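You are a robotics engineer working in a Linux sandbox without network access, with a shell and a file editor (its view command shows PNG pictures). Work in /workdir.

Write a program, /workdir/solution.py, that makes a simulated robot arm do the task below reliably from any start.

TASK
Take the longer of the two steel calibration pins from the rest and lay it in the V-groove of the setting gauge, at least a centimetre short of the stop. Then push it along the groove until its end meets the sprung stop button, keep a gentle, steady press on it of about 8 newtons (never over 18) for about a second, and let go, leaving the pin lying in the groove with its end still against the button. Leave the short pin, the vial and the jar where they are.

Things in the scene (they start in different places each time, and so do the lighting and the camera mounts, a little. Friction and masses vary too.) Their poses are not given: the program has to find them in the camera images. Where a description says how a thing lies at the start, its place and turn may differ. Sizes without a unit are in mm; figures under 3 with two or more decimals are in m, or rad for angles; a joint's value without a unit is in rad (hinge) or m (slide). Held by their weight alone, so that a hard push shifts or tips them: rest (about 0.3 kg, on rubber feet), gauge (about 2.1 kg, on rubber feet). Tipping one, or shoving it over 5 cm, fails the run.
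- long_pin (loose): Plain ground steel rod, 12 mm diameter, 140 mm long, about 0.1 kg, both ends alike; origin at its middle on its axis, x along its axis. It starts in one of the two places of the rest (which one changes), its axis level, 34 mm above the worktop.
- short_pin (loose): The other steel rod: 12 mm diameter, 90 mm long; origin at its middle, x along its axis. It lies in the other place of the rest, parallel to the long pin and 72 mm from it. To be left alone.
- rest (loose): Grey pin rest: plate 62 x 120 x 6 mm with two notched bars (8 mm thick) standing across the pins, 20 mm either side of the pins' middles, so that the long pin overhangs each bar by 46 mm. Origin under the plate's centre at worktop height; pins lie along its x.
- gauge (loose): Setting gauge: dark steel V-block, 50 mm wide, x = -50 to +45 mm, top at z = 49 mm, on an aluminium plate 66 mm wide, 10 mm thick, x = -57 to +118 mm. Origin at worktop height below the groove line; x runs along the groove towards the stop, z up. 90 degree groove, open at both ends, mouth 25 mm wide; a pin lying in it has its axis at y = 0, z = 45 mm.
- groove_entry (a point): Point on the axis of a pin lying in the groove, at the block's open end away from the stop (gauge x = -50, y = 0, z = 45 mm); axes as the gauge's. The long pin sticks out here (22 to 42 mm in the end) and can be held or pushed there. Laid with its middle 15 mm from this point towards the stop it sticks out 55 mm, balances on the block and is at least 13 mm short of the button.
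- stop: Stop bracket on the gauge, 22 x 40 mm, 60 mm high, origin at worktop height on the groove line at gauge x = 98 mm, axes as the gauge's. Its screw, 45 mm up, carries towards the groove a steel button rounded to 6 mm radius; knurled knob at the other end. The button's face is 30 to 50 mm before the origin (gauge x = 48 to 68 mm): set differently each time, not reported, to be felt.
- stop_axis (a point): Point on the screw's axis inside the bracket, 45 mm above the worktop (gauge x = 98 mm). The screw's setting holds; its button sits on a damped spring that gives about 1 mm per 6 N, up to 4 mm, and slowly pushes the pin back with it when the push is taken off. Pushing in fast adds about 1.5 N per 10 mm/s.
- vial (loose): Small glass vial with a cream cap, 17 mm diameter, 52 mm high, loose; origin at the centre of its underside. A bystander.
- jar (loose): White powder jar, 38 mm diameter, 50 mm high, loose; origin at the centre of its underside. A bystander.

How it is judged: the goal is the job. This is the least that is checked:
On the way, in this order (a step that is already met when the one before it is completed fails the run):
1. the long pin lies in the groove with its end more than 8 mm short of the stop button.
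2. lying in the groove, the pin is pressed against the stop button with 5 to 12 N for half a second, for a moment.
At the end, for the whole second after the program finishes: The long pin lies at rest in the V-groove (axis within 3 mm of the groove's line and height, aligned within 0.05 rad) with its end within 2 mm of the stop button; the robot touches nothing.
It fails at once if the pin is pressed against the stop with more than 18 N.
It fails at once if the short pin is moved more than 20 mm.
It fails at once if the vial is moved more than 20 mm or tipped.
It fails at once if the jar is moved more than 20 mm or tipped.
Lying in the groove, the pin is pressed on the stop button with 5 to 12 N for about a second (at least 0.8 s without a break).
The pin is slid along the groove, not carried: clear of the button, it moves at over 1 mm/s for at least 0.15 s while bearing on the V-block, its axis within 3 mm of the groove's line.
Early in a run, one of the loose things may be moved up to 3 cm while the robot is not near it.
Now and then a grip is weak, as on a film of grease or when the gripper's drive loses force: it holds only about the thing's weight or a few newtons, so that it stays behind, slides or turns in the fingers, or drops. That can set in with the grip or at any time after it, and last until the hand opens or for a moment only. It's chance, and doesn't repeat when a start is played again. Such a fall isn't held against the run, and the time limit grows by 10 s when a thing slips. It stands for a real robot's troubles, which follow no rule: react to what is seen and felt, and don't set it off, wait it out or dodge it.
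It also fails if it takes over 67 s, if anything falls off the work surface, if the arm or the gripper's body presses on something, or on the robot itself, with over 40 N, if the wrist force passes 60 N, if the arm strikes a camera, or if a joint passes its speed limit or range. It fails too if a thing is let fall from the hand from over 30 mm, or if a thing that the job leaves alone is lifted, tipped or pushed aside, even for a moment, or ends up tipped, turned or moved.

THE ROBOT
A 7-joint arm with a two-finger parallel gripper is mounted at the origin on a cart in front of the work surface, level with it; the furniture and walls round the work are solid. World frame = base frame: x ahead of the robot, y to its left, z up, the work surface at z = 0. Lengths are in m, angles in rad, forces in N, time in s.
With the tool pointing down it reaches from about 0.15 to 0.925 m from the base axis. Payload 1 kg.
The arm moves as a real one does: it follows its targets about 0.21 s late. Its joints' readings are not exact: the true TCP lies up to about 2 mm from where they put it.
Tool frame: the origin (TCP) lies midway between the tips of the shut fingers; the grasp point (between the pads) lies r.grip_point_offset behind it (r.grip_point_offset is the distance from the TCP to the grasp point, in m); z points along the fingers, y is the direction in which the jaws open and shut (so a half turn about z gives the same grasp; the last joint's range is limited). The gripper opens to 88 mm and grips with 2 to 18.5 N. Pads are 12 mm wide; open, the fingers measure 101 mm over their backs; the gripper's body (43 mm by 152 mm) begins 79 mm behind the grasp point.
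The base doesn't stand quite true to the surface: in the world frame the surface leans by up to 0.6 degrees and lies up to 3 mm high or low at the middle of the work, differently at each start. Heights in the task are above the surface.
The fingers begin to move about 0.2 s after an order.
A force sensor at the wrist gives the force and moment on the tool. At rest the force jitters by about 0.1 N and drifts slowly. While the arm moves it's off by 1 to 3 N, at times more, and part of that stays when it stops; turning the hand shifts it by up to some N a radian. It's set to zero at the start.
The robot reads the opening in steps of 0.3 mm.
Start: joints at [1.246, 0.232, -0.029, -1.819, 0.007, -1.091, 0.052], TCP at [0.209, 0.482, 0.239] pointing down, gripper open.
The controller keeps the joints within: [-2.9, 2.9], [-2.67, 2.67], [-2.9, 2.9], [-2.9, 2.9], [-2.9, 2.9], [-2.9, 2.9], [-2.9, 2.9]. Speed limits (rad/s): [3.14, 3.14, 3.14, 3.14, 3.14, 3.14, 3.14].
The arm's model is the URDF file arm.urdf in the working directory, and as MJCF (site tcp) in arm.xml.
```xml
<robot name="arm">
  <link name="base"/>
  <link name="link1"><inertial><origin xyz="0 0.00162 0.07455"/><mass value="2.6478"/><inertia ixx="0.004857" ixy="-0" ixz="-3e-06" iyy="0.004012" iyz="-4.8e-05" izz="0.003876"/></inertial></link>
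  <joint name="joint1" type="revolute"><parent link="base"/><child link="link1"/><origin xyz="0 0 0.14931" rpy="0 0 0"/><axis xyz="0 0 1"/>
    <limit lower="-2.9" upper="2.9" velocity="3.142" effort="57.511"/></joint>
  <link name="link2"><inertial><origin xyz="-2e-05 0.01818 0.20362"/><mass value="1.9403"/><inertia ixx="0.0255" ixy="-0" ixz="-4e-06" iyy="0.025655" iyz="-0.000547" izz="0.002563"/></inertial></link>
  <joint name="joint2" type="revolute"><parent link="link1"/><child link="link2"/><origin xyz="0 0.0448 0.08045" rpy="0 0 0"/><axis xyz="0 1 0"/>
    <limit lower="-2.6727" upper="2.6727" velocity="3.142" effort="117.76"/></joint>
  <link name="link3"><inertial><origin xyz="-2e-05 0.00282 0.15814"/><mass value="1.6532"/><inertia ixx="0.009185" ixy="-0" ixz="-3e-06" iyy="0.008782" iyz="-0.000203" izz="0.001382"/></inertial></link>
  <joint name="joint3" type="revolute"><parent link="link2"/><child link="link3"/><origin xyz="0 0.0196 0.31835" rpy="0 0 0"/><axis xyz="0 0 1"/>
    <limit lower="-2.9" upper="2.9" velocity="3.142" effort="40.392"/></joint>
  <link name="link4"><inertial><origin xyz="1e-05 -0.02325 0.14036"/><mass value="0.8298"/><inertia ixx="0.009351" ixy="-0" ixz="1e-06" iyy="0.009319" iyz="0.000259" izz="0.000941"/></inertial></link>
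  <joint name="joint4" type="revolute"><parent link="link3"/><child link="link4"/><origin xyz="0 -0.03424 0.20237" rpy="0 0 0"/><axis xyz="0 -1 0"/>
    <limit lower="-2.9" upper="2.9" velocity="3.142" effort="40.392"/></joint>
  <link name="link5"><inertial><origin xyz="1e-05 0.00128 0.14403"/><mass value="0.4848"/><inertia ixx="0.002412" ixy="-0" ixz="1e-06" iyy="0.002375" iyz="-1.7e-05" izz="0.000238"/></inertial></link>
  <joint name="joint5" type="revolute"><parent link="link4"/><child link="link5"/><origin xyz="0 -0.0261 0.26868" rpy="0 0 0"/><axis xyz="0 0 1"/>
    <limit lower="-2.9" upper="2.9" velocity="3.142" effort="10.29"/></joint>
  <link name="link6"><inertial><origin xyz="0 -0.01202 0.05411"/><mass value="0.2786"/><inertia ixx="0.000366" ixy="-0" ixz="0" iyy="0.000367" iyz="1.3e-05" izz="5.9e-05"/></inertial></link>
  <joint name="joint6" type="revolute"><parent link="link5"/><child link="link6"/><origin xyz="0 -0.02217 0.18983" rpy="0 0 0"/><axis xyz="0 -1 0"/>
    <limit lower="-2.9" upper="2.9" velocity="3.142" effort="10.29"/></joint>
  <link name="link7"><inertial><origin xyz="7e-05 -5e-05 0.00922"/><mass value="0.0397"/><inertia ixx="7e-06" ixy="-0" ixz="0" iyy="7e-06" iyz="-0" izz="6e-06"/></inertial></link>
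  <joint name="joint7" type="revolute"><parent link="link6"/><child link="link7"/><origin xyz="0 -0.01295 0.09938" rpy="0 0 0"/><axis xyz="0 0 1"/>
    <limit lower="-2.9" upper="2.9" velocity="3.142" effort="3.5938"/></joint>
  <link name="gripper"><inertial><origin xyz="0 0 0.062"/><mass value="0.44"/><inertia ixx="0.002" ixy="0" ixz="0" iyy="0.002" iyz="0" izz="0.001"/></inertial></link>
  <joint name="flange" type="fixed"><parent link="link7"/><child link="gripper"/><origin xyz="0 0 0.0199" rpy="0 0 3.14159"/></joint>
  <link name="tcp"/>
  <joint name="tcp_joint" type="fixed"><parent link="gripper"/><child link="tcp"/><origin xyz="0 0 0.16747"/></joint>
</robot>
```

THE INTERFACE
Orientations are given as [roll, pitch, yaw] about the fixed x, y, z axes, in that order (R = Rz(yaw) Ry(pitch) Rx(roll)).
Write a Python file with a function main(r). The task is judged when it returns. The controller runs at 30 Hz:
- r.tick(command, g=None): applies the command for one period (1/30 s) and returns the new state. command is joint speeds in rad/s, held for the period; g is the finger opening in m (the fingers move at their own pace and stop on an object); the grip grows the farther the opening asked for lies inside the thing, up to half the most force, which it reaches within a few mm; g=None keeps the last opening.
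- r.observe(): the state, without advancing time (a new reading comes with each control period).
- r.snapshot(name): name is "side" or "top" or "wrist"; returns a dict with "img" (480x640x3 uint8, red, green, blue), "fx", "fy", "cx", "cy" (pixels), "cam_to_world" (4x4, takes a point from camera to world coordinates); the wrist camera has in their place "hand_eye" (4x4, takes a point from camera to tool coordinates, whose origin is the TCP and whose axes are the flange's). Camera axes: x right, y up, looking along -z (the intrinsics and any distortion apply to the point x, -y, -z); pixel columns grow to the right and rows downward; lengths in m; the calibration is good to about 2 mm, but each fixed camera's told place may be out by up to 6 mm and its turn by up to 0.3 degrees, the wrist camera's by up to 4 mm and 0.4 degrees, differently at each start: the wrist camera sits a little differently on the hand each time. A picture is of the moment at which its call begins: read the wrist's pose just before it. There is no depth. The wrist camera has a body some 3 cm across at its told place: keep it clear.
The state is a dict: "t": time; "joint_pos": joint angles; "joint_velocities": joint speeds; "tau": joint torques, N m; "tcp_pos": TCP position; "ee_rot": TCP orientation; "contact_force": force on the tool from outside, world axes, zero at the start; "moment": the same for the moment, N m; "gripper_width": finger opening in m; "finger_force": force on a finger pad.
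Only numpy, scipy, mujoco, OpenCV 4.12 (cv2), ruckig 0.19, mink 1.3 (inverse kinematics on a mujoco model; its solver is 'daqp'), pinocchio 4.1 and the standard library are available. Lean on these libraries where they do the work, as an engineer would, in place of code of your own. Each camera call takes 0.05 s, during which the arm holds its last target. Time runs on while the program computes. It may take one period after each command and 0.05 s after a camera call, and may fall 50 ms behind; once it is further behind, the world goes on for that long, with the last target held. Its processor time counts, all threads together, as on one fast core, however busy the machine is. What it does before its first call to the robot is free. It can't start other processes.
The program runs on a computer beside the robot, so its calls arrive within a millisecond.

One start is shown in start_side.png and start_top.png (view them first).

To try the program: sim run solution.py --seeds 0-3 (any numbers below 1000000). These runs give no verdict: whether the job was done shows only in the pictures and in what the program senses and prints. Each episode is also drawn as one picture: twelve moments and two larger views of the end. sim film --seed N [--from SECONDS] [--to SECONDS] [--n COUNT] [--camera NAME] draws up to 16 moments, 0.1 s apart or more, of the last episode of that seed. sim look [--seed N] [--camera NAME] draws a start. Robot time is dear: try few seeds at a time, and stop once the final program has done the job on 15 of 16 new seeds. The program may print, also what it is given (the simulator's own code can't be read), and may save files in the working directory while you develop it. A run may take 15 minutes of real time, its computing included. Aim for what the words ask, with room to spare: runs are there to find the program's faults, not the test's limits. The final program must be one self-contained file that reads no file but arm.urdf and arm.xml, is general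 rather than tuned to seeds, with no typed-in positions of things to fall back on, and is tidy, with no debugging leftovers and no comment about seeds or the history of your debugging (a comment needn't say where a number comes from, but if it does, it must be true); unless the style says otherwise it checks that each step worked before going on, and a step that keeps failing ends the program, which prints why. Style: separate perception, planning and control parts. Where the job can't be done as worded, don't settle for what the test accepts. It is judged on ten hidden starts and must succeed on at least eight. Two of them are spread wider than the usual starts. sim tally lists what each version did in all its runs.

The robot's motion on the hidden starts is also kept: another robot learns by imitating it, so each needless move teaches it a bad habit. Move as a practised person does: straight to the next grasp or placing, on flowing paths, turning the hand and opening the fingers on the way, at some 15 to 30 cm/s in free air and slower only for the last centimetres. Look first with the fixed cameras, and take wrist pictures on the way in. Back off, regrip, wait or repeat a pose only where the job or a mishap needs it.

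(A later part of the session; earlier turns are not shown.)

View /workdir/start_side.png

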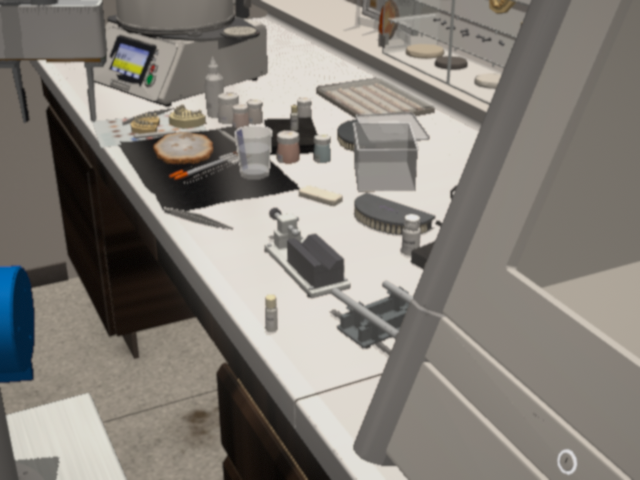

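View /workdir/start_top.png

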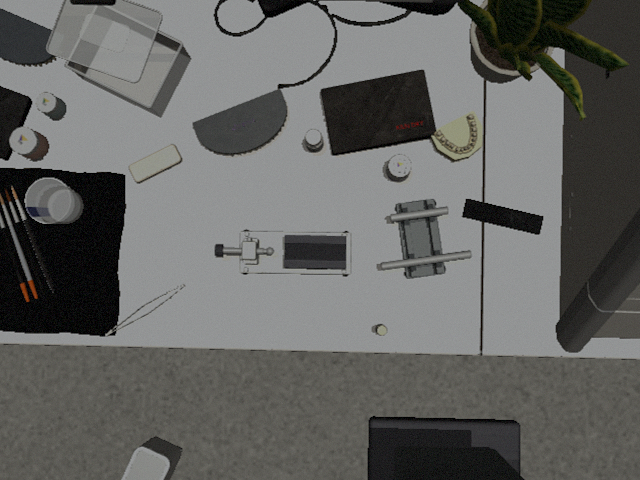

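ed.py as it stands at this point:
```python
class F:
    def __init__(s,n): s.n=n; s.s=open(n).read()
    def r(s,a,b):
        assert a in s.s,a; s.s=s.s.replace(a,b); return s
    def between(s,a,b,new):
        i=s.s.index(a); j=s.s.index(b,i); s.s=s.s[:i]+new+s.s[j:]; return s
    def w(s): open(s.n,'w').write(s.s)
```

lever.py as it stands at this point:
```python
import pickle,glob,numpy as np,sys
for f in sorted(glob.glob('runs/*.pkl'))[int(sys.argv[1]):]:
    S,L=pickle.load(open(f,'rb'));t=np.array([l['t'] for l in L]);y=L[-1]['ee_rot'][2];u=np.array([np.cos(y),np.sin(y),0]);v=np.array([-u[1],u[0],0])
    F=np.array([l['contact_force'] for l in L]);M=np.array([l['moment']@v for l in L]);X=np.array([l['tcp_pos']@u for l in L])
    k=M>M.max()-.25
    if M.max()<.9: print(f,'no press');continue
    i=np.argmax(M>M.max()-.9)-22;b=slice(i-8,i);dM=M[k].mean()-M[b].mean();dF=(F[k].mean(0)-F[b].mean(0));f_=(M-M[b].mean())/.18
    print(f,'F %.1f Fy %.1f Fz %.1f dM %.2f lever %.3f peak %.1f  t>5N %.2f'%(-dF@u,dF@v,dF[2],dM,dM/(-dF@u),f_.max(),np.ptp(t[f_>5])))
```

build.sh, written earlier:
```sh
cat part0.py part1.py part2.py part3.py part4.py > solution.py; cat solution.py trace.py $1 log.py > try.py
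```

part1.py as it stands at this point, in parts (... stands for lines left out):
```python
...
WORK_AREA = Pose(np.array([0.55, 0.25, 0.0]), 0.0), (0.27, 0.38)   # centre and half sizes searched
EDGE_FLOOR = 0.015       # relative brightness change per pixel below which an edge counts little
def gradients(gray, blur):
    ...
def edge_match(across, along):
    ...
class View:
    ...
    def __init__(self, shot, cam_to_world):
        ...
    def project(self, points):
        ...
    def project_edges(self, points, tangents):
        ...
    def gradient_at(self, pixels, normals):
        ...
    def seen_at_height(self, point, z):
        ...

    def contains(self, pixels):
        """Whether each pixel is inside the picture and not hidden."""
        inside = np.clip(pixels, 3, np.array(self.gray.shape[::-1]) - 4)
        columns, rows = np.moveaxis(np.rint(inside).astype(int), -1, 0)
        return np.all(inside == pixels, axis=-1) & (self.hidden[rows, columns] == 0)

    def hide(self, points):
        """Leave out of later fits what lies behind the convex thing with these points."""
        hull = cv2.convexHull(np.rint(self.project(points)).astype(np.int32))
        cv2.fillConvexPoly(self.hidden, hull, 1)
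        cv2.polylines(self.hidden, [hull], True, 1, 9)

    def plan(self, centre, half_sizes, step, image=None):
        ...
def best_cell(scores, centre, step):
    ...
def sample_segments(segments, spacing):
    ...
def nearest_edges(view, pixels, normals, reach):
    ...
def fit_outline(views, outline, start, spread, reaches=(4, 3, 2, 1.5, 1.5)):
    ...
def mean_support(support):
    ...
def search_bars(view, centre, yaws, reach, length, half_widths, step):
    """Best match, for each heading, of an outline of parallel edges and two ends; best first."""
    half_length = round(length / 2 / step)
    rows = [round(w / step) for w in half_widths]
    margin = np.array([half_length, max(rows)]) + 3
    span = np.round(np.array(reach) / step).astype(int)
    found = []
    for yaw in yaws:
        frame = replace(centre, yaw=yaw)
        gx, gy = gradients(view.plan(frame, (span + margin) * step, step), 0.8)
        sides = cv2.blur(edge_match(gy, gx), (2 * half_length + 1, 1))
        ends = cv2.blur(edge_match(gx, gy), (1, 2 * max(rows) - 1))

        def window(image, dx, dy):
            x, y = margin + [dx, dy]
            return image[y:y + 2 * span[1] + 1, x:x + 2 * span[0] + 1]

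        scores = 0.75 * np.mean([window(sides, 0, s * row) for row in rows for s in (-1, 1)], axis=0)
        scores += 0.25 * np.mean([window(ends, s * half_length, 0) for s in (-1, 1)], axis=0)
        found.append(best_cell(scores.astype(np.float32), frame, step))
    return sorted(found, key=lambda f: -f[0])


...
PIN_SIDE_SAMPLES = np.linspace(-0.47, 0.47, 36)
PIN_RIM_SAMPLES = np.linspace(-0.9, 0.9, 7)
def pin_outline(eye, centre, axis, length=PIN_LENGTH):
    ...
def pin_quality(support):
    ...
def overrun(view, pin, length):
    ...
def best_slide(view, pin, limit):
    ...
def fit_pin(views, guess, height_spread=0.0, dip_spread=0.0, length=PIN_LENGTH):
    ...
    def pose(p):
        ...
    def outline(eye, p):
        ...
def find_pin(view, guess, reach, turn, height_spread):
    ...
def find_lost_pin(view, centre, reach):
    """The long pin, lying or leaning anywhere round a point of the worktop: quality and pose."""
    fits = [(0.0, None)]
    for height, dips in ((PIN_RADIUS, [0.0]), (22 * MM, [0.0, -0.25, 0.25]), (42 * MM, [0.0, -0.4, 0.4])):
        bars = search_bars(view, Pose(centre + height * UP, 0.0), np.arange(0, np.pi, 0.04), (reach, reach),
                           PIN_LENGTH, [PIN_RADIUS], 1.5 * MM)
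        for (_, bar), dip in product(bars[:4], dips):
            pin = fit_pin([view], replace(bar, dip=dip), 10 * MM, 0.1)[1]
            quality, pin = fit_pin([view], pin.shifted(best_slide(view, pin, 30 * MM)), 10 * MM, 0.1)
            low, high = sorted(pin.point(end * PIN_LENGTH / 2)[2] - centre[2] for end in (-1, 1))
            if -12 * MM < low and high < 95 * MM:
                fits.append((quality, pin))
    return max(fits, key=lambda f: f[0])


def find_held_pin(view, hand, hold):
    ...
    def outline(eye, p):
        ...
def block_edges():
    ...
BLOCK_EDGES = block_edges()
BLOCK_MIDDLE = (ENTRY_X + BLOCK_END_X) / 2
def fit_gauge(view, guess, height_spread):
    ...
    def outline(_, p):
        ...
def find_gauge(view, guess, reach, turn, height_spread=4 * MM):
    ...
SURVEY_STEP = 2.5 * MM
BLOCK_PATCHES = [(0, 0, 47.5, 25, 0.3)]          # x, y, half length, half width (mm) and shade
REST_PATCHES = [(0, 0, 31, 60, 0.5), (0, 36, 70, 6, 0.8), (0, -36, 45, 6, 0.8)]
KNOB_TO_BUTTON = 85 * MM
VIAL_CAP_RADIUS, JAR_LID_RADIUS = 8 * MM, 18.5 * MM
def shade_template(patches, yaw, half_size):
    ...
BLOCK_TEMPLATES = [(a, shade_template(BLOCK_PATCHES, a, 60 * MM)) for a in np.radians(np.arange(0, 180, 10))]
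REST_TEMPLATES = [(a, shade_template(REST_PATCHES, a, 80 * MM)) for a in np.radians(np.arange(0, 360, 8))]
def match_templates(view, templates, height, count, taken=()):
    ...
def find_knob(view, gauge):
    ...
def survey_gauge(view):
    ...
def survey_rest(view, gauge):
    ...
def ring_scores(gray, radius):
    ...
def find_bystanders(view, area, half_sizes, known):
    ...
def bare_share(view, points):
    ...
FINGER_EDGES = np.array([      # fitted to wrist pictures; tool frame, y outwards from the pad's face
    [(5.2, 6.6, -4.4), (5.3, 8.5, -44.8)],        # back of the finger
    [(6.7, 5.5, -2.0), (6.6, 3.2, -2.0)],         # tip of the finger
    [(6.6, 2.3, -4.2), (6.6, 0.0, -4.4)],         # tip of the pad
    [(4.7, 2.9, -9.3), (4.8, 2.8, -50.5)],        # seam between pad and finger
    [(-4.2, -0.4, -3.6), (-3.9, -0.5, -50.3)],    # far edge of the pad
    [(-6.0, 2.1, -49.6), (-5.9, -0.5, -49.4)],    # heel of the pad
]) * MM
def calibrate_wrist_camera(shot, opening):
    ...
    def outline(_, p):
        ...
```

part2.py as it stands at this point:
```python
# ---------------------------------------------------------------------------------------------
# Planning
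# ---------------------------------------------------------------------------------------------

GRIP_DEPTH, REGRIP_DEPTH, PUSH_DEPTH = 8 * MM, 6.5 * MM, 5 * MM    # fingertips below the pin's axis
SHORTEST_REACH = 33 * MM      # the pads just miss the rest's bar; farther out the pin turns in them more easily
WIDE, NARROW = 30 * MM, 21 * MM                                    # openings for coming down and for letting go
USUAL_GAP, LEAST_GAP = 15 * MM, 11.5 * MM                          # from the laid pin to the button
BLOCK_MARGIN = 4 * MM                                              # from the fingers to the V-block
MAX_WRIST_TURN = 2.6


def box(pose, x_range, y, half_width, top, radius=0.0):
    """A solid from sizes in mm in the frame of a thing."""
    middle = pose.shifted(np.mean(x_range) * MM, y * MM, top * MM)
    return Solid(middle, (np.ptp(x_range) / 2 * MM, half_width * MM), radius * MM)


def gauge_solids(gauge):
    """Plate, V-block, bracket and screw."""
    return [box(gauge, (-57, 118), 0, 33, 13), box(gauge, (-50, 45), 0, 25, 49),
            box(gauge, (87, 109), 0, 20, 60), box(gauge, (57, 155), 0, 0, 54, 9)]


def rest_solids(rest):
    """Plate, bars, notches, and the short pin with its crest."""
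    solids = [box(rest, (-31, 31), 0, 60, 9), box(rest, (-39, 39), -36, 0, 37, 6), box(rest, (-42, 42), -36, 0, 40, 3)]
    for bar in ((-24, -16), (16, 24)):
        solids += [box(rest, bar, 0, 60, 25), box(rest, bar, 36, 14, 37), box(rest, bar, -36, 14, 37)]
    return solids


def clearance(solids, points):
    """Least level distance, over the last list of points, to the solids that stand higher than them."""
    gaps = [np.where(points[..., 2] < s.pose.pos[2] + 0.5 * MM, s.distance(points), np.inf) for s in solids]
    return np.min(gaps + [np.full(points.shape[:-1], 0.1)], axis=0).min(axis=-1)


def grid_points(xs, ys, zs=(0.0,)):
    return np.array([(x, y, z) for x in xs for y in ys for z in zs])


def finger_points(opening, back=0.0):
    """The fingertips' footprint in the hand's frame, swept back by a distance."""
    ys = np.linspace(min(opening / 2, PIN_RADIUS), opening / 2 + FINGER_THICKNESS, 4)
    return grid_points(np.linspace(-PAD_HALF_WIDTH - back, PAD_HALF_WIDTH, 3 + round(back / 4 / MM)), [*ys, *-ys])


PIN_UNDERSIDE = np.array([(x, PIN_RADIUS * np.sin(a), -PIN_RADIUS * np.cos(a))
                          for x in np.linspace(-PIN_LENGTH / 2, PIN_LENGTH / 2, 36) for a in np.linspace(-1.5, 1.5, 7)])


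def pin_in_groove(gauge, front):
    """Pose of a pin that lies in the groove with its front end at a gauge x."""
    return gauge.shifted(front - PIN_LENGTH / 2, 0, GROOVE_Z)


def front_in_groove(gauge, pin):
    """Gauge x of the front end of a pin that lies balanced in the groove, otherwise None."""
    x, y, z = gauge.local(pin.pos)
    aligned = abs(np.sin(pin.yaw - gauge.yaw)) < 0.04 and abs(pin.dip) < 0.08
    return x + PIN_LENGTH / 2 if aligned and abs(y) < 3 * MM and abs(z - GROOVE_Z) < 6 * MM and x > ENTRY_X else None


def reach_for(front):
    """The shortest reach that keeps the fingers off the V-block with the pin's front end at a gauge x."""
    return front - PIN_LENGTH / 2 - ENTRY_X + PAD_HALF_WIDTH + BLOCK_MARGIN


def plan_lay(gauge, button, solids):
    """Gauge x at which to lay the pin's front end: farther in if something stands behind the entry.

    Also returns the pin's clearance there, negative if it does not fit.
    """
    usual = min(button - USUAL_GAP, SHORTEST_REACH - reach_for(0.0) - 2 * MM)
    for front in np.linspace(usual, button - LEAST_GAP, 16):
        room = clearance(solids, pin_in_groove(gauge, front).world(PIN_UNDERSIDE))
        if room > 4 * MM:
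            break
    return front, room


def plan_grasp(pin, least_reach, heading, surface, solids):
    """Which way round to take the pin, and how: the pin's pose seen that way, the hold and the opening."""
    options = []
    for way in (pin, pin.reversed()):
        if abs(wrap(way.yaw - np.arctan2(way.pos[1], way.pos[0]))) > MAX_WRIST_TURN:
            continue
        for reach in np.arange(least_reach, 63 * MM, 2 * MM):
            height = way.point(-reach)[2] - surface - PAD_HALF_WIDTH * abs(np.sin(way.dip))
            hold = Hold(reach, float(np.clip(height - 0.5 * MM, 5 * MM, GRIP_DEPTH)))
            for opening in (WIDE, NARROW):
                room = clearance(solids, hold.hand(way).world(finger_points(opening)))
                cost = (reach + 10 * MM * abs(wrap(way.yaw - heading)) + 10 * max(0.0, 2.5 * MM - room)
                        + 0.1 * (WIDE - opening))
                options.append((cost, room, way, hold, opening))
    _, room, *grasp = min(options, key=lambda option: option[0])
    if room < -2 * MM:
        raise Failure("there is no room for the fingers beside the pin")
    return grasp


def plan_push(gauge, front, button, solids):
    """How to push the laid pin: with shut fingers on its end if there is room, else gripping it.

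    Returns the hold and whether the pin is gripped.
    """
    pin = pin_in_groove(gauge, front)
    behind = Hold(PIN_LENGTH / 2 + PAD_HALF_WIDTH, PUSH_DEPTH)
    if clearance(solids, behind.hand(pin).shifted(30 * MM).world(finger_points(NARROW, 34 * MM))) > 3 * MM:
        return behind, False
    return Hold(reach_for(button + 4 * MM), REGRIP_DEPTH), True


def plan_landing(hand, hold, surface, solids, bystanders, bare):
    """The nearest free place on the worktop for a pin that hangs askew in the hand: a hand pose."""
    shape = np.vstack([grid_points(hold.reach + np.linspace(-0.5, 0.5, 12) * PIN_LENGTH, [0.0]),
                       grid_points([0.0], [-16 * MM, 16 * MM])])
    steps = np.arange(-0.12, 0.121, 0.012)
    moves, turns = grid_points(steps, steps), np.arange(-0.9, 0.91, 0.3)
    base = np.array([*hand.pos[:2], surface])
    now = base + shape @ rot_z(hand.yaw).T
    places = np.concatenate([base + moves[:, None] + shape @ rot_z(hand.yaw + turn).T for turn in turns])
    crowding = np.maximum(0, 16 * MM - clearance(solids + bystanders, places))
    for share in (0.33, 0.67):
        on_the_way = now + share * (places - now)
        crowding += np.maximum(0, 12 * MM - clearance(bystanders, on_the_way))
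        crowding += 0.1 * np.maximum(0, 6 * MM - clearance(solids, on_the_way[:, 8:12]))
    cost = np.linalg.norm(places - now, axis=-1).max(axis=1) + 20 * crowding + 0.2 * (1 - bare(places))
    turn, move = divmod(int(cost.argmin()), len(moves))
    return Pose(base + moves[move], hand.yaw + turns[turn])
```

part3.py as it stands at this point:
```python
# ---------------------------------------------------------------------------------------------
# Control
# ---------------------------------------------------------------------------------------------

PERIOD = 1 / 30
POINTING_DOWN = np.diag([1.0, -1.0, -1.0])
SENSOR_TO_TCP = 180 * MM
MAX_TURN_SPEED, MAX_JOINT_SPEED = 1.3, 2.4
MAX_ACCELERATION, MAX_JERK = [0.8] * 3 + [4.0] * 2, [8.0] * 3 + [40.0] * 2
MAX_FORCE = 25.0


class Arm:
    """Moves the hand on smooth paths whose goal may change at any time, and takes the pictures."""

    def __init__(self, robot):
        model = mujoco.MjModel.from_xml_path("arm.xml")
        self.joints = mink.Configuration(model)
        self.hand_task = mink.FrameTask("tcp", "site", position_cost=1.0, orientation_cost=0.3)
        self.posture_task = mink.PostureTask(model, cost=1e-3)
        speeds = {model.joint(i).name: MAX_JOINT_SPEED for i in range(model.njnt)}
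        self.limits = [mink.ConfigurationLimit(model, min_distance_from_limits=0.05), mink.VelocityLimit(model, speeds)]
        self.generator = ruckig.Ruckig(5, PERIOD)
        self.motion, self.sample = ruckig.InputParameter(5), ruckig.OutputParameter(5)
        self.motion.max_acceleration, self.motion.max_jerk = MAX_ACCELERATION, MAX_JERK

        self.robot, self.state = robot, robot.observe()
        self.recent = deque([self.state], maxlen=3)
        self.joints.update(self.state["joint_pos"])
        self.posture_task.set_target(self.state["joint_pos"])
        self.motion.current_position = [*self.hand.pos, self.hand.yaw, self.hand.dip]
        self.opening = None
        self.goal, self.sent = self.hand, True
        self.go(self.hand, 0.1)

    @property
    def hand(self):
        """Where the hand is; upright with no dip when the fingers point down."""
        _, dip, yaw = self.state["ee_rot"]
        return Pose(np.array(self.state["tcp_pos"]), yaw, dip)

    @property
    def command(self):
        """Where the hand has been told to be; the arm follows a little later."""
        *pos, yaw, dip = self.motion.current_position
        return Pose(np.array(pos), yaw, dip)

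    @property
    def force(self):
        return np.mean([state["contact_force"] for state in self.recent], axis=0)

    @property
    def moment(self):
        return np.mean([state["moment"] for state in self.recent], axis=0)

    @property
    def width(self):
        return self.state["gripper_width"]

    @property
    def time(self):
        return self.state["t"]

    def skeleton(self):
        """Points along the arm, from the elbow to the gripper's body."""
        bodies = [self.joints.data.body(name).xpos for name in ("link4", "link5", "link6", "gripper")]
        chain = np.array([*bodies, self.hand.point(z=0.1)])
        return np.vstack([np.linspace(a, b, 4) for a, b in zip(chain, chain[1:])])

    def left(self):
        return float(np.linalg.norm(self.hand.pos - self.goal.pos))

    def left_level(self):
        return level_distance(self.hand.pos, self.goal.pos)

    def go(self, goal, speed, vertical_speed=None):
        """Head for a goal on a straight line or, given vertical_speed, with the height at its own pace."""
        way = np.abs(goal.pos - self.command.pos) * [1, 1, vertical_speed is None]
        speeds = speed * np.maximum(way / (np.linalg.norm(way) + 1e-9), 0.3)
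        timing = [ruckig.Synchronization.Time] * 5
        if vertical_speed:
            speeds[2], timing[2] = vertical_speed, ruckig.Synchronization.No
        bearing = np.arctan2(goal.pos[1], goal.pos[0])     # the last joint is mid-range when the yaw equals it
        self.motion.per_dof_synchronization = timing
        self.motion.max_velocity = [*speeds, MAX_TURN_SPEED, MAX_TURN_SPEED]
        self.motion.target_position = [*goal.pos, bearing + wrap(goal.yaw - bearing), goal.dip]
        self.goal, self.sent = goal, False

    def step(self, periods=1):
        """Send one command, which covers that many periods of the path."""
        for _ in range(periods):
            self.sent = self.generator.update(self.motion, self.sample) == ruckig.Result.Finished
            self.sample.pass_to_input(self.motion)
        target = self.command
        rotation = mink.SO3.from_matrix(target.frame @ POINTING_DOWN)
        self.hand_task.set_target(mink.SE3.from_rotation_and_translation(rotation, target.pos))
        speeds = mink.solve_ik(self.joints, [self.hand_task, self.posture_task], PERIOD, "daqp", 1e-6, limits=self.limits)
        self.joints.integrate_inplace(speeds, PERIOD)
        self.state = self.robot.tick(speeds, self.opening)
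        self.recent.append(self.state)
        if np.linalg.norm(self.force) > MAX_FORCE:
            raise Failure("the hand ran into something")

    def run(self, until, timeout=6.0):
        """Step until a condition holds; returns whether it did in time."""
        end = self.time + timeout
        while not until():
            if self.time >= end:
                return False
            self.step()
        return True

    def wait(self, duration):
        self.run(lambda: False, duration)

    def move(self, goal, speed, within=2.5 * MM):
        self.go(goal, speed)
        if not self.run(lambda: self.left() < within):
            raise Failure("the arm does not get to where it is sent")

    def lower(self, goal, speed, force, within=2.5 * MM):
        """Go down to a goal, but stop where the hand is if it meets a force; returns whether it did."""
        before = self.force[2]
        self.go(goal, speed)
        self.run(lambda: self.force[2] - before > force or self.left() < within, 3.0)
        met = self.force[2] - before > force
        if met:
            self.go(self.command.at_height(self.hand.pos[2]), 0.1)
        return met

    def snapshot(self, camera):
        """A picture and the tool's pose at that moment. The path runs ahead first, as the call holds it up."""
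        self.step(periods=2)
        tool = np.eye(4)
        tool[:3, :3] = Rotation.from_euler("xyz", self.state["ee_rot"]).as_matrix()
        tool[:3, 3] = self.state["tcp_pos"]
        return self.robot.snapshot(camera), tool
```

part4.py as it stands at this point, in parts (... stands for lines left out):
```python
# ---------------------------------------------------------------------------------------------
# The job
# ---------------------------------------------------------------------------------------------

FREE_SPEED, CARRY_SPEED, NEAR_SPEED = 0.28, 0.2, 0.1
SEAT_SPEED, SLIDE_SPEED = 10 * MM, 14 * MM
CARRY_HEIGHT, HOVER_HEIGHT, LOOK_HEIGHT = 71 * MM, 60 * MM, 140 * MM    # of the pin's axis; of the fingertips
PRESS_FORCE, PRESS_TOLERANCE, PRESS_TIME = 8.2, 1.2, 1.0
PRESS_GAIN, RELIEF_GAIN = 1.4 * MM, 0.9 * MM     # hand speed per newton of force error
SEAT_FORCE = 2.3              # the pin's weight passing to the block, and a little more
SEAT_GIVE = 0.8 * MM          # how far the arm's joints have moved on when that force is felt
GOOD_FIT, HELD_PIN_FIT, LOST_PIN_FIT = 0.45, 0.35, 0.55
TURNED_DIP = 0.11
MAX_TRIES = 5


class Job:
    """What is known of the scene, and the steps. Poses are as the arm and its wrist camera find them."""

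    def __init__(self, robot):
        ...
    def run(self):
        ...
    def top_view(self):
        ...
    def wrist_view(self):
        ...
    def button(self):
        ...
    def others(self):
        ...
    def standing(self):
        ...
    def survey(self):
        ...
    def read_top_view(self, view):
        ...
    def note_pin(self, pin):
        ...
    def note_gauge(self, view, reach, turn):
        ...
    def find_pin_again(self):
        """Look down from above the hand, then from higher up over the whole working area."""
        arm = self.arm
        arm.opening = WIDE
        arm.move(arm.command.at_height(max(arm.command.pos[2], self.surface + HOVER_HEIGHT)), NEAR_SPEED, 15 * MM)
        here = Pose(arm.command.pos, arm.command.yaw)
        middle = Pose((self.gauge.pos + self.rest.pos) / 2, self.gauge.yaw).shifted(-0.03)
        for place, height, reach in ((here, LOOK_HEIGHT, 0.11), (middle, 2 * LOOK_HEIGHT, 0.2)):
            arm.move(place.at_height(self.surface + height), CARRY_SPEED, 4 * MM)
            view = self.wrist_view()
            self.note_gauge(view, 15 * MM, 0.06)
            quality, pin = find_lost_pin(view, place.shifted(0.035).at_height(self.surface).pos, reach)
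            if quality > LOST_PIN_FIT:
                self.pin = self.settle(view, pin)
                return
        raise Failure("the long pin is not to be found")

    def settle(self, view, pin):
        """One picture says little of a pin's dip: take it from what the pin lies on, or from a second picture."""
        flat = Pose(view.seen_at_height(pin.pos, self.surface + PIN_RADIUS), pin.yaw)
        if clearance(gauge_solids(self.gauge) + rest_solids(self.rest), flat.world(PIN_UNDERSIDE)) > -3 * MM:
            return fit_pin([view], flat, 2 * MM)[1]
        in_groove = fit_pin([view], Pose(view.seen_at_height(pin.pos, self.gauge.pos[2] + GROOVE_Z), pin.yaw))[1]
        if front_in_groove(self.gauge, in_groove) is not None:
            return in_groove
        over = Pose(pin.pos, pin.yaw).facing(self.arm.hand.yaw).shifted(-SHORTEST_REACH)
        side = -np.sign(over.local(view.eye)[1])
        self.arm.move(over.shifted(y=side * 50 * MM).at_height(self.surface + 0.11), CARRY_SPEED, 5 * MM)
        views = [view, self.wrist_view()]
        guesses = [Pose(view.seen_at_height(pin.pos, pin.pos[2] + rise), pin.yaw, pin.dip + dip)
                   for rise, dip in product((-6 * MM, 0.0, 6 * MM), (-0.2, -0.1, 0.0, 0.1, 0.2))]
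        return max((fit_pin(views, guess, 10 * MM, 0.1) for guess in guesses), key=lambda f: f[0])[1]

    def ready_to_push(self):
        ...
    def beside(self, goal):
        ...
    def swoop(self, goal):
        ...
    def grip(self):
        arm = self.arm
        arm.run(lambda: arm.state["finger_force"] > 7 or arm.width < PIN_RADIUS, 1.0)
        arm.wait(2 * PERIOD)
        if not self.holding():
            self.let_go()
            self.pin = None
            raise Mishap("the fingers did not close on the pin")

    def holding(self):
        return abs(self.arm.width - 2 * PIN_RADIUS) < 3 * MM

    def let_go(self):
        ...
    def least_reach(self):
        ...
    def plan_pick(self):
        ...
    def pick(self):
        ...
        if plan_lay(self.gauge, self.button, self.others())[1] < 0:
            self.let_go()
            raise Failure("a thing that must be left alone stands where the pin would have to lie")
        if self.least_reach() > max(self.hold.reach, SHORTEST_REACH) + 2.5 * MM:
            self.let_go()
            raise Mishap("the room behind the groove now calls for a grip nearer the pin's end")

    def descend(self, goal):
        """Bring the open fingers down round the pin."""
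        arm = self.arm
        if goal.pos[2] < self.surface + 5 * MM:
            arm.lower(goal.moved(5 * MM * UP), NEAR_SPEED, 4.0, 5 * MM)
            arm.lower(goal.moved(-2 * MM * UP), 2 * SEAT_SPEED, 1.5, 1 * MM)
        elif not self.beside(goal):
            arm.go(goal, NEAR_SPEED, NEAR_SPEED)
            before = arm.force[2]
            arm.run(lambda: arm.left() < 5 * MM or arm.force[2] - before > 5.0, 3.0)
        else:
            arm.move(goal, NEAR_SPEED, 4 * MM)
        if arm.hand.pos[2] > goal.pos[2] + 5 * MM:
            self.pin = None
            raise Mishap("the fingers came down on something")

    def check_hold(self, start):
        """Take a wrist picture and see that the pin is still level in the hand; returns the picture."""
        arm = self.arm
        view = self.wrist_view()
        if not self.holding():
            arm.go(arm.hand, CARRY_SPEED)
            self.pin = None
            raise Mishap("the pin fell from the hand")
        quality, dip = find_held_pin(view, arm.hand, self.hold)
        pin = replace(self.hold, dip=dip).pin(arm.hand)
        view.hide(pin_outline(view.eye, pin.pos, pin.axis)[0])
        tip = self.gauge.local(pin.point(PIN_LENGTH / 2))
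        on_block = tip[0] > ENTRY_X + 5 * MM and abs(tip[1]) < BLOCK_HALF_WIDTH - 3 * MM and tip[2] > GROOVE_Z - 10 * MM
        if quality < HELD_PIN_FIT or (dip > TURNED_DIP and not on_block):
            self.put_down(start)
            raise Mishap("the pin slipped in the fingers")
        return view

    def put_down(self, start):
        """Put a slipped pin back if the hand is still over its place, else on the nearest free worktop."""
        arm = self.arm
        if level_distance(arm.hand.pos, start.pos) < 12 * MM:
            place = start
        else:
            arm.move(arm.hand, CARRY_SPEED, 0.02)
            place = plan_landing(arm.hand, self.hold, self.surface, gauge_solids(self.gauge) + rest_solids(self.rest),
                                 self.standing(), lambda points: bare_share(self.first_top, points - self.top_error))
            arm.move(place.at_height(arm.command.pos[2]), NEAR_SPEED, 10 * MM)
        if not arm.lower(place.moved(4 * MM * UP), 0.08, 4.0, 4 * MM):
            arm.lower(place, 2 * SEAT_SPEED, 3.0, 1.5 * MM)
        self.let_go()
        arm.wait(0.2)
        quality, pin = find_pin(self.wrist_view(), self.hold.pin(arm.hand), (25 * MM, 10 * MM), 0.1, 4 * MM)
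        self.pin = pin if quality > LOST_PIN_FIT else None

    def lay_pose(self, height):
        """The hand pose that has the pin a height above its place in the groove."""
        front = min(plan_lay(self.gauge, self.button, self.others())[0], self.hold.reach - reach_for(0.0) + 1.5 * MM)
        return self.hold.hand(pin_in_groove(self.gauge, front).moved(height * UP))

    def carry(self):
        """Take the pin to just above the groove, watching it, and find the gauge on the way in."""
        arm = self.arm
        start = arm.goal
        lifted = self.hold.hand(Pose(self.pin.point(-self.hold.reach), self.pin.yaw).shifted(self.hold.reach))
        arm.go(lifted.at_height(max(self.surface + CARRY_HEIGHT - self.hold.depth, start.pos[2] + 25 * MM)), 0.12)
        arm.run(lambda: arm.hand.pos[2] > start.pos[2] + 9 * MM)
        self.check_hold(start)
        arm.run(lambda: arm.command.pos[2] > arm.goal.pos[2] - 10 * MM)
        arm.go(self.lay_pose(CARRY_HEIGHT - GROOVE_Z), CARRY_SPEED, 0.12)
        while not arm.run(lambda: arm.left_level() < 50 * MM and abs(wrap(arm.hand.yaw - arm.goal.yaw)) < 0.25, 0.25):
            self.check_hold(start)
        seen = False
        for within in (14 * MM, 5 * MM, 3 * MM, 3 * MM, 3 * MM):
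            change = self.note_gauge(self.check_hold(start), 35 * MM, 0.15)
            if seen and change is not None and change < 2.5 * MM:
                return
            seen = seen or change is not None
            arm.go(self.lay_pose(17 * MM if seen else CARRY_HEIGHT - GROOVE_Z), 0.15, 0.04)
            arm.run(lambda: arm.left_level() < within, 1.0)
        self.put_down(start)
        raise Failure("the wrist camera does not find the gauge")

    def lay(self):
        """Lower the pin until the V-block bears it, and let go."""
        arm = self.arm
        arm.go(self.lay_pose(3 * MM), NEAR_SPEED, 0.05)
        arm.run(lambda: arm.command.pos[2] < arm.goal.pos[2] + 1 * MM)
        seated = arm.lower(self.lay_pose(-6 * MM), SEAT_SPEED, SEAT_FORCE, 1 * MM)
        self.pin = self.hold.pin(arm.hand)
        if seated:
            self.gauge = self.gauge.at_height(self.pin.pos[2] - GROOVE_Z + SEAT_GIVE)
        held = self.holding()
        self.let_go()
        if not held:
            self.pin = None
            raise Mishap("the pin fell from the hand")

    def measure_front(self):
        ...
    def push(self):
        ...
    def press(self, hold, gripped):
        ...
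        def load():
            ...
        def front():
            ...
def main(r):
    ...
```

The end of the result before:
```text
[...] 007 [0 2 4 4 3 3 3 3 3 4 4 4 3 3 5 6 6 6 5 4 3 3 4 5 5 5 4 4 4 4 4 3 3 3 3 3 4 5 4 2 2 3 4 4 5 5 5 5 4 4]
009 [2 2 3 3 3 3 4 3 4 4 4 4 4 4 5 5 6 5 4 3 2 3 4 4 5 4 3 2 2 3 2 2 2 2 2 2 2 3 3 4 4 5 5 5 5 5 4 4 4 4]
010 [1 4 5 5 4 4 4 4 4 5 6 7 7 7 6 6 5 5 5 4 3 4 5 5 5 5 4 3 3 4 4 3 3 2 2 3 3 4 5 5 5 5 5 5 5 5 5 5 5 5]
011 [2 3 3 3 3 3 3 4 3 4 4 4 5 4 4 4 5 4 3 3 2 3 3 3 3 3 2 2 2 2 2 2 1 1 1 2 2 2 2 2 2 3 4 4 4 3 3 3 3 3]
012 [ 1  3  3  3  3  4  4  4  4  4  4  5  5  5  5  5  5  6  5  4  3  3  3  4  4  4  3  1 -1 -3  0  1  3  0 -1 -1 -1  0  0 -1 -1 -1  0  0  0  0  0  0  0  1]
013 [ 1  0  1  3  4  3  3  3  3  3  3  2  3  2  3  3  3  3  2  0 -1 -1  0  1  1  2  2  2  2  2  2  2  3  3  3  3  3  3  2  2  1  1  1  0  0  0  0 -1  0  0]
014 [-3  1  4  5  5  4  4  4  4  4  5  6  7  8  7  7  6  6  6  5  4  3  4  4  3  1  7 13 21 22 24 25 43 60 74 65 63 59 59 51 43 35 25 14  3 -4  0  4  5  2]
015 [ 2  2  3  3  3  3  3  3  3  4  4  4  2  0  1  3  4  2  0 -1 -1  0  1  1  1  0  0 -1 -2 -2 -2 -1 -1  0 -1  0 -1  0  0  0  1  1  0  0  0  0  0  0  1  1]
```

```bash
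cd /workdir; python3 - <<'E'
from ed import F
f=F('part1.py')
f.r('''        sides = cv2.blur(edge_match(gy, gx), (2 * half_length + 1, 1))
''','''        shown = 1 - view.plan(frame, (span + margin) * step, step, view.hidden)
        sides = cv2.blur(shown * edge_match(gy, gx), (2 * half_length + 1, 1))
''')
f.r('''    def hide(self, points):
        """Leave out of later fits what lies behind the convex thing with these points."""''','''    def hide(self, points):
        """Leave out of later fits the convex patch of the picture round these points."""''')
f.r("cv2.polylines(self.hidden, [hull], True, 1, 9)","cv2.polylines(self.hidden, [hull], True, 1, 7)")
f.r('''            if -12 * MM < low and high < 95 * MM:
                fits.append((quality, pin))''','''            if -12 * MM < low and high < 95 * MM:
                shown = view.contains(view.project(pin_outline(view.eye, pin.pos, pin.axis)[0])).mean()
                fits.append((quality * np.sqrt(shown), pin))''')
f.w()
F('part2.py').r("box(gauge, (-57, 118), 0, 33, 13)","box(gauge, (-58, 119), 0, 35, 13)").w()
f=F('part3.py')
f.r("MAX_ACCELERATION, MAX_JERK = [0.8] * 3 + [4.0] * 2, [8.0] * 3 + [40.0] * 2","MAX_ACCELERATION, MAX_JERK = np.array([0.8] * 3 + [4.0] * 2), np.array([8.0] * 3 + [40.0] * 2)")
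f.r("        self.motion.max_acceleration, self.motion.max_jerk = MAX_ACCELERATION, MAX_JERK\n","")
f.r("vertical_speed=None):","vertical_speed=None, urgency=1):")
f.r("        self.motion.per_dof","        self.motion.max_acceleration, self.motion.max_jerk = urgency * MAX_ACCELERATION, urgency ** 2 * MAX_JERK\n        self.motion.per_dof")
f.r("        self.goal, self.sent = goal, False","        self.goal, self.speeds, self.sent = goal, (speed, vertical_speed), False")
f.r("        self.goal, self.sent = self.hand, True\n","        self.goal = self.speeds = self.sent = None\n")
f.between("    def lower(","    def snapshot",'''    def halt(self):
        """Brake hard, a little past where the hand is."""
        hand, command = self.hand, self.command
        self.go(replace(hand, pos=hand.pos + 0.4 * (command.pos - hand.pos)), 0.3, urgency=4)
        self.run(lambda: self.sent and self.left() < 8 * MM, 0.6)

    def lower(self, goal, speed, force, within=2.5 * MM, rebound=0.0):
        """Go down to a goal, but stop where the hand is if it meets a force; returns whether it did."""
        before = self.force[2]
        self.go(goal, NEAR_SPEED, speed)
        self.run(lambda: self.force[2] - before > force or self.left() < within, 3.0)
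        met = self.force[2] - before > force
        if met:
            self.go(self.command.at_height(self.hand.pos[2] + rebound), NEAR_SPEED, urgency=2)
        return met

''')
f.r("MAX_FORCE = 25.0","MAX_FORCE = 30.0\nFREE_SPEED, CARRY_SPEED, NEAR_SPEED = 0.28, 0.19, 0.1\nSEAT_SPEED, SLIDE_SPEED = 10 * MM, 14 * MM")
f.r('''    @property
    def time(self)''','''    @property
    def squeeze(self):
        return self.state["finger_force"]

    @property
    def time(self)''')
f.w()
f=F('part4.py')
f.r("FREE_SPEED, CARRY_SPEED, NEAR_SPEED = 0.28, 0.2, 0.1\nSEAT_SPEED, SLIDE_SPEED = 10 * MM, 14 * MM\n","")
f.r("60 * MM, 140 * MM ","60 * MM, 170 * MM ")
f.r("TURNED_DIP = 0.11","TURNED_DIP, FIRM_SQUEEZE = 0.11, 6.0")
f.r("here = Pose(arm.command.pos, arm.command.yaw)","here = Pose(arm.command.pos, arm.command.yaw).shifted(20 * MM)")
f.r("(here, LOOK_HEIGHT, 0.11), (middle, 2 * LOOK_HEIGHT, 0.2)","(here, LOOK_HEIGHT, 0.12), (middle, 1.7 * LOOK_HEIGHT, 0.2)")
f.r('''            self.note_gauge(view, 15 * MM, 0.06)
''','''            self.note_gauge(view, 15 * MM, 0.06)
            self.hide_lookalikes(view)
''').r("place.shifted(0.035)","place.shifted(0.02)")
f.r('''    def settle(self''','''    def hide_lookalikes(self, view):
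        """The short pin and the strips of the V-block look much like the long pin."""
        short = self.rest.shifted(0, -REST_PIN_Y, REST_PIN_Z)
        view.hide(pin_outline(view.eye, short.pos, short.axis, SHORT_PIN_LENGTH)[0])
        for y in (-BLOCK_HALF_WIDTH, -GROOVE_HALF_WIDTH, GROOVE_HALF_WIDTH, BLOCK_HALF_WIDTH):
            view.hide(self.gauge.world(grid_points([ENTRY_X, BLOCK_END_X], [y], [BLOCK_TOP])))

    def settle(self''')
f.r('''arm.run(lambda: arm.state["finger_force"] > 7 or arm.width < PIN_RADIUS, 1.0)
        arm.wait(2 * PERIOD)
        if not self.holding():''','''arm.run(lambda: arm.width < PIN_RADIUS or (arm.squeeze > FIRM_SQUEEZE and arm.width < 2 * PIN_RADIUS + 1 * MM), 0.9)
        arm.wait(2 * PERIOD)
        if abs(arm.width - 2 * PIN_RADIUS) > 2 * MM:''')
f.r("        return abs(self.arm.width - 2 * PIN_RADIUS) < 3 * MM","        return self.arm.width > PIN_RADIUS and self.arm.squeeze > 0.2")
f.between("    def descend(","    def lay_pose",'''    def descend(self, goal):
        """Bring the open fingers down round the pin."""
        arm = self.arm
        if self.beside(goal):
            arm.move(goal.at_height(max(goal.pos[2], arm.command.pos[2])), NEAR_SPEED, 4 * MM)
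        if goal.pos[2] < self.surface + 5 * MM:
            self.touch_down(goal)
        else:
            arm.lower(goal, NEAR_SPEED, 5.0, 5 * MM)
        if arm.hand.pos[2] > goal.pos[2] + 5 * MM:
            self.pin = None
            raise Mishap("the fingers came down on something")

    def touch_down(self, goal):
        """Go down to a pose where the fingers or the pin may meet a surface a little sooner or later."""
        arm = self.arm
        if arm.command.pos[2] > goal.pos[2] + 5 * MM and arm.lower(goal.moved(5 * MM * UP), 0.07, 4.0, 5 * MM, 1.5 * MM):
            return
        arm.lower(goal.moved(-1 * MM * UP), 1.5 * SEAT_SPEED, 2.5, 1.2 * MM, 1.5 * MM)

    def see_hold(self):
        """A wrist picture, and whether it shows the pin level in the hand or with its tip on the V-block."""
        view = self.wrist_view()
        quality, dip = find_held_pin(view, self.arm.hand, self.hold)
        pin = replace(self.hold, dip=dip).pin(self.arm.hand)
        view.hide(pin_outline(view.eye, pin.pos, pin.axis)[0])
        tip = self.gauge.local(pin.point(PIN_LENGTH / 2))
        on_block = tip[0] > ENTRY_X + 5 * MM and abs(tip[1]) < BLOCK_HALF_WIDTH - 4 * MM and tip[2] > GROOVE_Z - 7 * MM
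        return view, self.holding() and quality > HELD_PIN_FIT and (dip < TURNED_DIP or on_block)

    def check_hold(self, start):
        """See that the pin is still held well and return the picture; if not, stop, look again and put it down."""
        arm = self.arm
        goal, speeds = arm.goal, arm.speeds
        view, fine = self.see_hold()
        if not fine:
            arm.halt()
            view, fine = self.see_hold()
            if not fine:
                self.note_gauge(view, 20 * MM, 0.06)
                self.put_down(start)
                raise Mishap("the pin slipped in the fingers")
            arm.go(goal, *speeds)
        return view

    def put_down(self, start):
        """Put a slipped pin back if the hand is still over its place, else on the nearest free worktop."""
        arm = self.arm
        self.pin = None
        if not self.holding():
            return
        if level_distance(arm.hand.pos, start.pos) < 20 * MM:
            place = start
        else:
            place = plan_landing(arm.hand, self.hold, self.surface, gauge_solids(self.gauge) + rest_solids(self.rest),
                                 self.standing(), lambda points: bare_share(self.first_top, points - self.top_error))
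        arm.move(place.at_height(arm.command.pos[2]), NEAR_SPEED, 8 * MM)
        if not self.holding():
            return
        self.touch_down(place)
        self.let_go()
        arm.wait(0.2)
        view = self.wrist_view()
        quality, pin = find_pin(view, self.hold.pin(arm.hand), (25 * MM, 6 * MM), 0.05, 2 * MM)
        if quality > LOST_PIN_FIT and abs(pin.pos[2] - self.hold.pin(place).pos[2]) < 5 * MM:
            self.pin = pin

''')
f.between("        arm.go(self.lay_pose(CARRY_HEIGHT - GROOVE_Z), CARRY_SPEED, 0.12)","        self.pin = self.hold.pin(arm.hand)\n        if seated",'''        arm.go(self.lay_pose(CARRY_HEIGHT - GROOVE_Z), CARRY_SPEED, 0.12)
        while arm.left_level() > 50 * MM or abs(wrap(arm.hand.yaw - arm.goal.yaw)) > 0.25:
            arm.run(lambda: arm.left_level() < 30 * MM or arm.squeeze < FIRM_SQUEEZE, 0.15)
            view = self.check_hold(start)
            if arm.time > deadline:
                raise Failure("the arm does not get to the gauge")
        change = self.note_gauge(self.check_hold(start), 35 * MM, 0.15)
        for within in (14 * MM, 4 * MM, 3 * MM, 3 * MM):
            seen = change is not None
            arm.go(self.lay_pose(17 * MM if seen else CARRY_HEIGHT - GROOVE_Z), 0.15, 0.04)
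            arm.run(lambda: arm.left_level() < within, 1.0)
            change = self.note_gauge(self.check_hold(start), 35 * MM, 0.15)
            if seen and change is not None and change < 4 * MM:
                return
        self.put_down(start)
        raise Failure("the wrist camera does not find the gauge")

    def lay(self):
        """Lower the pin, with a last look on the way, until the V-block bears it; then let go."""
        arm = self.arm
        arm.go(self.lay_pose(5 * MM), NEAR_SPEED, 0.05)
        arm.run(lambda: arm.command.pos[2] < arm.goal.pos[2] + 4 * MM)
        self.note_gauge(self.see_hold()[0], 6 * MM, 0.03)
        arm.go(self.lay_pose(2.5 * MM), NEAR_SPEED, 0.05)
        arm.run(lambda: arm.command.pos[2] < arm.goal.pos[2] + 1 * MM)
        seated = arm.lower(self.lay_pose(-6 * MM), SEAT_SPEED, SEAT_FORCE, 1 * MM)
''')
f.r('''        while arm.left_level() > 50 * MM or abs(wrap(arm.hand.yaw - arm.goal.yaw)) > 0.25:
            arm.run(lambda: arm.left_level() < 30 * MM or arm.squeeze < FIRM_SQUEEZE, 0.15)
            view = self.check_hold(start)
            if arm.time > deadline:
                raise Failure("the arm does not get to the gauge")
''','''        deadline = arm.time + 8.0
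        while not arm.run(lambda: arm.left_level() < 50 * MM and abs(wrap(arm.hand.yaw - arm.goal.yaw)) < 0.25, 0.13):
            self.check_hold(start)
            if arm.time > deadline:
                raise Failure("the arm does not get to the gauge")
''')
f.w()
E
cat > inject.py <<'E'
_I={'t0':None,'done':False}
_carry=Job.carry
def _c(self):
    if _I['t0'] is None:
        _I['t0']=self.arm.time; rng=np.random.default_rng(int(self.gauge.pos[0]*1e3)+SALT); _I['delay']=rng.uniform(*DELAY); _I['mode']=rng.choice(MODES); print('INJECT',_I)
    _carry(self)
Job.carry=_c
_step=Arm.step
def _st(self,periods=1):
    o=self.opening
    if _I['t0'] is not None and not _I['done']:
        dt=self.time-_I['t0']-_I['delay']
        if o>0.005: _I['done']=True
        elif dt>0:
            if _I['mode']=='weak': self.opening=WEAK
            elif _I['mode']=='blip' and dt<.25: self.opening=WEAK
            elif _I['mode']=='drop' and dt<.2: self.opening=.016
    _step(self,periods); self.opening=o
Arm.step=_st
E
(echo "SALT=0;DELAY=(.4,1.2);MODES=['weak'];WEAK=.0117"; cat inject.py) > inj.py
sh build.sh inj.py; sim run try.py --seeds 13-16 | grep -v "calibrate\|survey_\|bystanders"; python3 lever.py 16
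```

```text
seed 13: ran (14.19 s, 0.12 s of it while the program computed)
  peaks (forces smoothed over 0.04 s; joint_speed as a share of its limit): {'wrist_N': 8.17, 'joint_speed': 0.18}
  printed:
      0.12 find_gauge 0.8176 P([534.1 367.3   0. ] 1.427 0.00) [15ms]
      button 50.0
      2.76 find_pin 0.8272 P([494.8 197.5  33.6] 1.611 0.00) [51ms]
      2.94 find_pin 0.8205 P([494.9 197.7  33.9] 1.612 0.00) [31ms]
      3.69 find_gauge 0.8331 P([527.9 340.4   0. ] 1.423 0.00) [12ms]
    INJECT {'t0': 4.075, 'done': False, 'delay': 0.6208920749439466, 'mode': np.str_('weak')}
      4.51 find_held_pin 0.7354 0.0482 [16ms]
      4.69 find_held_pin 0.7470 0.0501 [15ms]
      4.88 find_held_pin 0.7557 0.0512 [15ms]
      5.06 find_held_pin 0.6989 0.0503 [15ms]
      5.24 find_held_pin 0.7751 0.1908 [27ms]
      5.36 find_held_pin 0.7384 0.2135 [39ms]
      5.36 find_gauge 0.6885 P([523.  339.   -0.2] 1.421 0.00) [27ms]
      5.58 find_held_pin 0.7477 0.2590 [24ms]
      5.58 find_gauge 0.6192 P([522.7 339.1  -0.1] 1.421 0.00) [16ms]
      5.92 find_held_pin 0.7693 0.1785 [28ms]
      5.92 find_gauge 0.5889 P([522.7 339.2   0.1] 1.420 0.00) [12ms]
      7.28 plan_push H(76.0 5.0 0.000) False [1ms]
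      7.91 find_gauge 0.5387 P([523.  338.9  -0.1] 1.421 0.00) [15ms]
      7.91 find_pin 0.8612 P([517.7 304.   44.9] 1.420 0.00) [20ms]
      7.91 .measure_front 0.0347 [44ms]
      11.36 find_gauge 0.5339 P([522.9 338.9  -0.1] 1.421 0.00) [7ms]
      11.36 find_pin 0.8335 P([520.1 320.5  44.9] 1.419 0.00) [15ms]
      11.36 .measure_front 0.0514 [31ms]
      12.84 find_gauge 0.6397 P([523.  339.3   1. ] 1.423 0.00) [8ms]
      12.84 find_pin 0.8597 P([520.  319.7  46. ] 1.421 0.00) [20ms]
      12.84 .measure_front 0.0502 [38ms]
    12.8 s: done, the pin lies in the groove against the button
    log runs/017_161.pkl
seed 14: ran (21.23 s, 0.22 s of it while the program computed)
  peaks (forces smoothed over 0.04 s; joint_speed as a share of its limit): {'wrist_N': 10.66, 'joint_speed': 0.23}
  printed:
      0.12 find_gauge 0.7926 P([499.3 360.3   0. ] 1.791 0.00) [20ms]
      button 60.0
      2.81 find_pin 0.7949 P([512.8 199.7  35. ] 1.932 0.00) [35ms]
      3.09 find_pin 0.7856 P([513.1 199.9  35.4] 1.932 0.00) [31ms]
      3.84 find_gauge 0.7598 P([520.4 355.2   0. ] 1.791 0.00) [11ms]
    INJECT {'t0': 4.225, 'done': False, 'delay': 0.4063867264019665, 'mode': np.str_('weak')}
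      4.66 find_held_pin 0.6652 0.0502 [23ms]
      4.84 find_held_pin 0.6452 0.0488 [31ms]
      5.03 find_held_pin 0.6784 0.0858 [25ms]
      5.21 find_held_pin 0.4419 0.6948 [27ms]
      5.72 find_held_pin 0.3194 0.6465 [23ms]
      5.72 find_gauge 0.5969 P([518.9 350.3   7.2] 1.776 0.00) [11ms]
      5.72 plan_landing P([458.8 179.    1.4] 1.888 0.00) [151ms]
      9.25 find_pin 0.8251 P([450.  208.5   6.9] 1.893 -0.00) [27ms]
    9.2 s: the pin slipped in the fingers
      9.93 find_gauge 0.7391 P([519.8 356.8   0. ] 1.782 0.00) [15ms]
      10.75 find_held_pin 0.7413 0.0353 [16ms]
      11.10 find_held_pin 0.7664 0.0346 [15ms]
      11.28 find_held_pin 0.7793 0.0364 [16ms]
      11.47 find_held_pin 0.7760 0.0352 [19ms]
      11.65 find_held_pin 0.7370 0.0361 [15ms]
      11.83 find_held_pin 0.6922 0.0422 [23ms]
      11.83 find_gauge 0.6559 P([520.2 351.5   2.2] 1.775 0.00) [16ms]
      12.05 find_held_pin 0.6788 0.0374 [31ms]
      12.05 find_gauge 0.7189 P([520.7 351.5   0.8] 1.773 0.00) [23ms]
      12.53 find_held_pin 0.6666 0.0394 [24ms]
      12.53 find_gauge 0.6195 P([520.7 351.4   0.7] 1.774 0.00) [7ms]
      13.78 plan_push H(76.0 5.0 0.000) False [0ms]
      14.42 find_gauge 0.5848 P([521.1 351.3   0.8] 1.774 0.00) [28ms]
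      14.42 find_pin 0.7950 P([526.9 323.4  45.8] 1.773 0.00) [51ms]
      14.42 .measure_front 0.0414 [93ms]
      18.37 find_gauge 0.5751 P([521.  351.3   0.7] 1.774 0.00) [8ms]
      18.37 find_pin 0.7432 P([522.6 344.1  45.7] 1.773 0.00) [19ms]
      18.37 .measure_front 0.0625 [37ms]
      19.88 find_gauge 0.6235 P([520.7 351.8   1.5] 1.774 0.00) [7ms]
      19.88 find_pin 0.8294 P([522.5 343.   46.5] 1.773 0.00) [12ms]
      19.88 .measure_front 0.0611 [25ms]
    19.9 s: done, the pin lies in the groove against the button
    log runs/018_553.pkl
seed 15: ran (20.32 s, 0.28 s of it while the program computed)
  peaks (forces smoothed over 0.04 s; joint_speed as a share of its limit): {'wrist_N': 8.51, 'joint_speed': 0.28}
  printed:
      0.12 find_gauge 0.7299 P([556.4 346.9   0. ] 1.298 0.00) [15ms]
      button 60.0
      2.65 find_pin 0.6330 P([416.8 190.9  28.2] 2.006 0.00) [34ms]
      2.97 find_pin 0.5926 P([415.6 193.3  29.8] 2.007 0.00) [31ms]
      3.08 find_pin 0.7002 P([415.2 194.5  31.5] 2.003 0.00) [51ms]
      3.83 find_gauge 0.7276 P([556.4 346.9   0. ] 1.299 0.00) [11ms]
    INJECT {'t0': 4.2167, 'done': False, 'delay': 1.0548011585259465, 'mode': np.str_('weak')}
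      4.65 find_held_pin 0.6703 0.0166 [35ms]
      4.83 find_held_pin 0.6870 0.0168 [23ms]
      5.02 find_held_pin 0.6696 0.0186 [23ms]
      5.20 find_held_pin 0.6969 0.0184 [32ms]
      5.38 find_held_pin 0.7490 0.0196 [23ms]
      5.57 find_held_pin 0.7640 0.0165 [19ms]
      5.75 find_held_pin 0.6215 0.6602 [23ms]
      6.20 find_held_pin 0.2197 0.4282 [30ms]
      6.20 find_gauge 0.5837 P([576.  359.7  -2.6] 1.294 0.00) [17ms]
      6.20 plan_landing P([514.6 281.5  -2.5] 1.735 0.00) [107ms]
      9.15 find_pin 0.8976 P([509.5 315.5   4.8] 1.736 -0.00) [36ms]
    9.2 s: the pin slipped in the fingers
      9.93 find_gauge 0.6023 P([576.3 364.1   0. ] 1.296 0.00) [24ms]
      10.75 find_held_pin 0.8406 0.0293 [31ms]
      11.07 find_held_pin 0.8465 0.0258 [23ms]
      11.25 find_held_pin 0.8433 0.0260 [16ms]
      11.43 find_held_pin 0.8264 0.0261 [15ms]
      11.55 find_held_pin 0.7684 0.0301 [15ms]
      11.55 find_gauge 0.5164 P([578.  360.8  -1.4] 1.257 0.00) [12ms]
      11.67 find_held_pin 0.6959 0.0292 [20ms]
      11.67 find_gauge 0.4871 P([576.5 360.8  -1.7] 1.292 0.00) [12ms]
      12.08 find_held_pin 0.6767 0.0837 [20ms]
      12.08 find_gauge 0.6400 P([576.4 360.6  -1.1] 1.292 0.00) [7ms]
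      13.20 plan_push H(76.0 5.0 0.000) False [0ms]
      13.83 find_gauge 0.5319 P([576.2 360.2  -1.2] 1.292 0.00) [7ms]
      13.83 find_pin 0.8336 P([568.4 333.3  43.8] 1.294 0.00) [15ms]
      13.83 .measure_front 0.0420 [30ms]
      17.48 find_gauge 0.5274 P([576.2 360.4  -1.2] 1.292 0.00) [7ms]
      17.48 find_pin 0.8226 P([573.8 352.2  43.8] 1.292 0.00) [20ms]
      17.48 .measure_front 0.0614 [35ms]
      18.97 find_gauge 0.6576 P([575.9 360.5  -0.7] 1.292 0.00) [11ms]
      18.97 find_pin 0.7338 P([572.8 350.5  44.3] 1.296 0.00) [19ms]
      18.97 .measure_front 0.0595 [40ms]
    19.0 s: done, the pin lies in the groove against the button
    log runs/019_651.pkl
seed 16: ran (5.69 s, 0.21 s of it while the program computed)
  peaks (forces smoothed over 0.04 s; joint_speed as a share of its limit): {'wrist_N': 2.08, 'joint_speed': 0.2}
  printed:
      0.12 find_gauge 0.8392 P([595.3 271.8   0. ] 1.478 0.00) [15ms]
      button 59.0
      2.77 find_pin 0.6439 P([404.2 147.9  37.6] 1.548 0.00) [34ms]
      2.96 find_pin 0.7677 P([404.6 147.9  37.5] 1.547 0.00) [31ms]
      3.74 find_gauge 0.8278 P([588.3 254.4   0. ] 1.479 0.00) [14ms]
    4.4 s: stopped, because a thing that must be left alone stands where the pin would have to lie
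    log runs/016_996.pkl
seed 13 drawn, picture: /workdir/pics/film_23_13.png
seed 14 drawn, picture: /workdir/pics/film_23_14.png
seed 15 drawn, picture: /workdir/pics/film_23_15.png
seed 16 drawn, picture: /workdir/pics/film_23_16.png
4 run
runs/016_996.pkl no press
runs/017_161.pkl F 6.9 Fy -0.6 Fz 1.4 dM 1.25 lever 0.182 peak 7.2  t>5N 1.62
runs/018_553.pkl F 7.6 Fy -1.0 Fz 0.6 dM 1.37 lever 0.181 peak 8.7  t>5N 13.39
runs/019_651.pkl F 7.1 Fy 0.4 Fz 1.4 dM 1.25 lever 0.177 peak 7.2  t>5N 1.65
```

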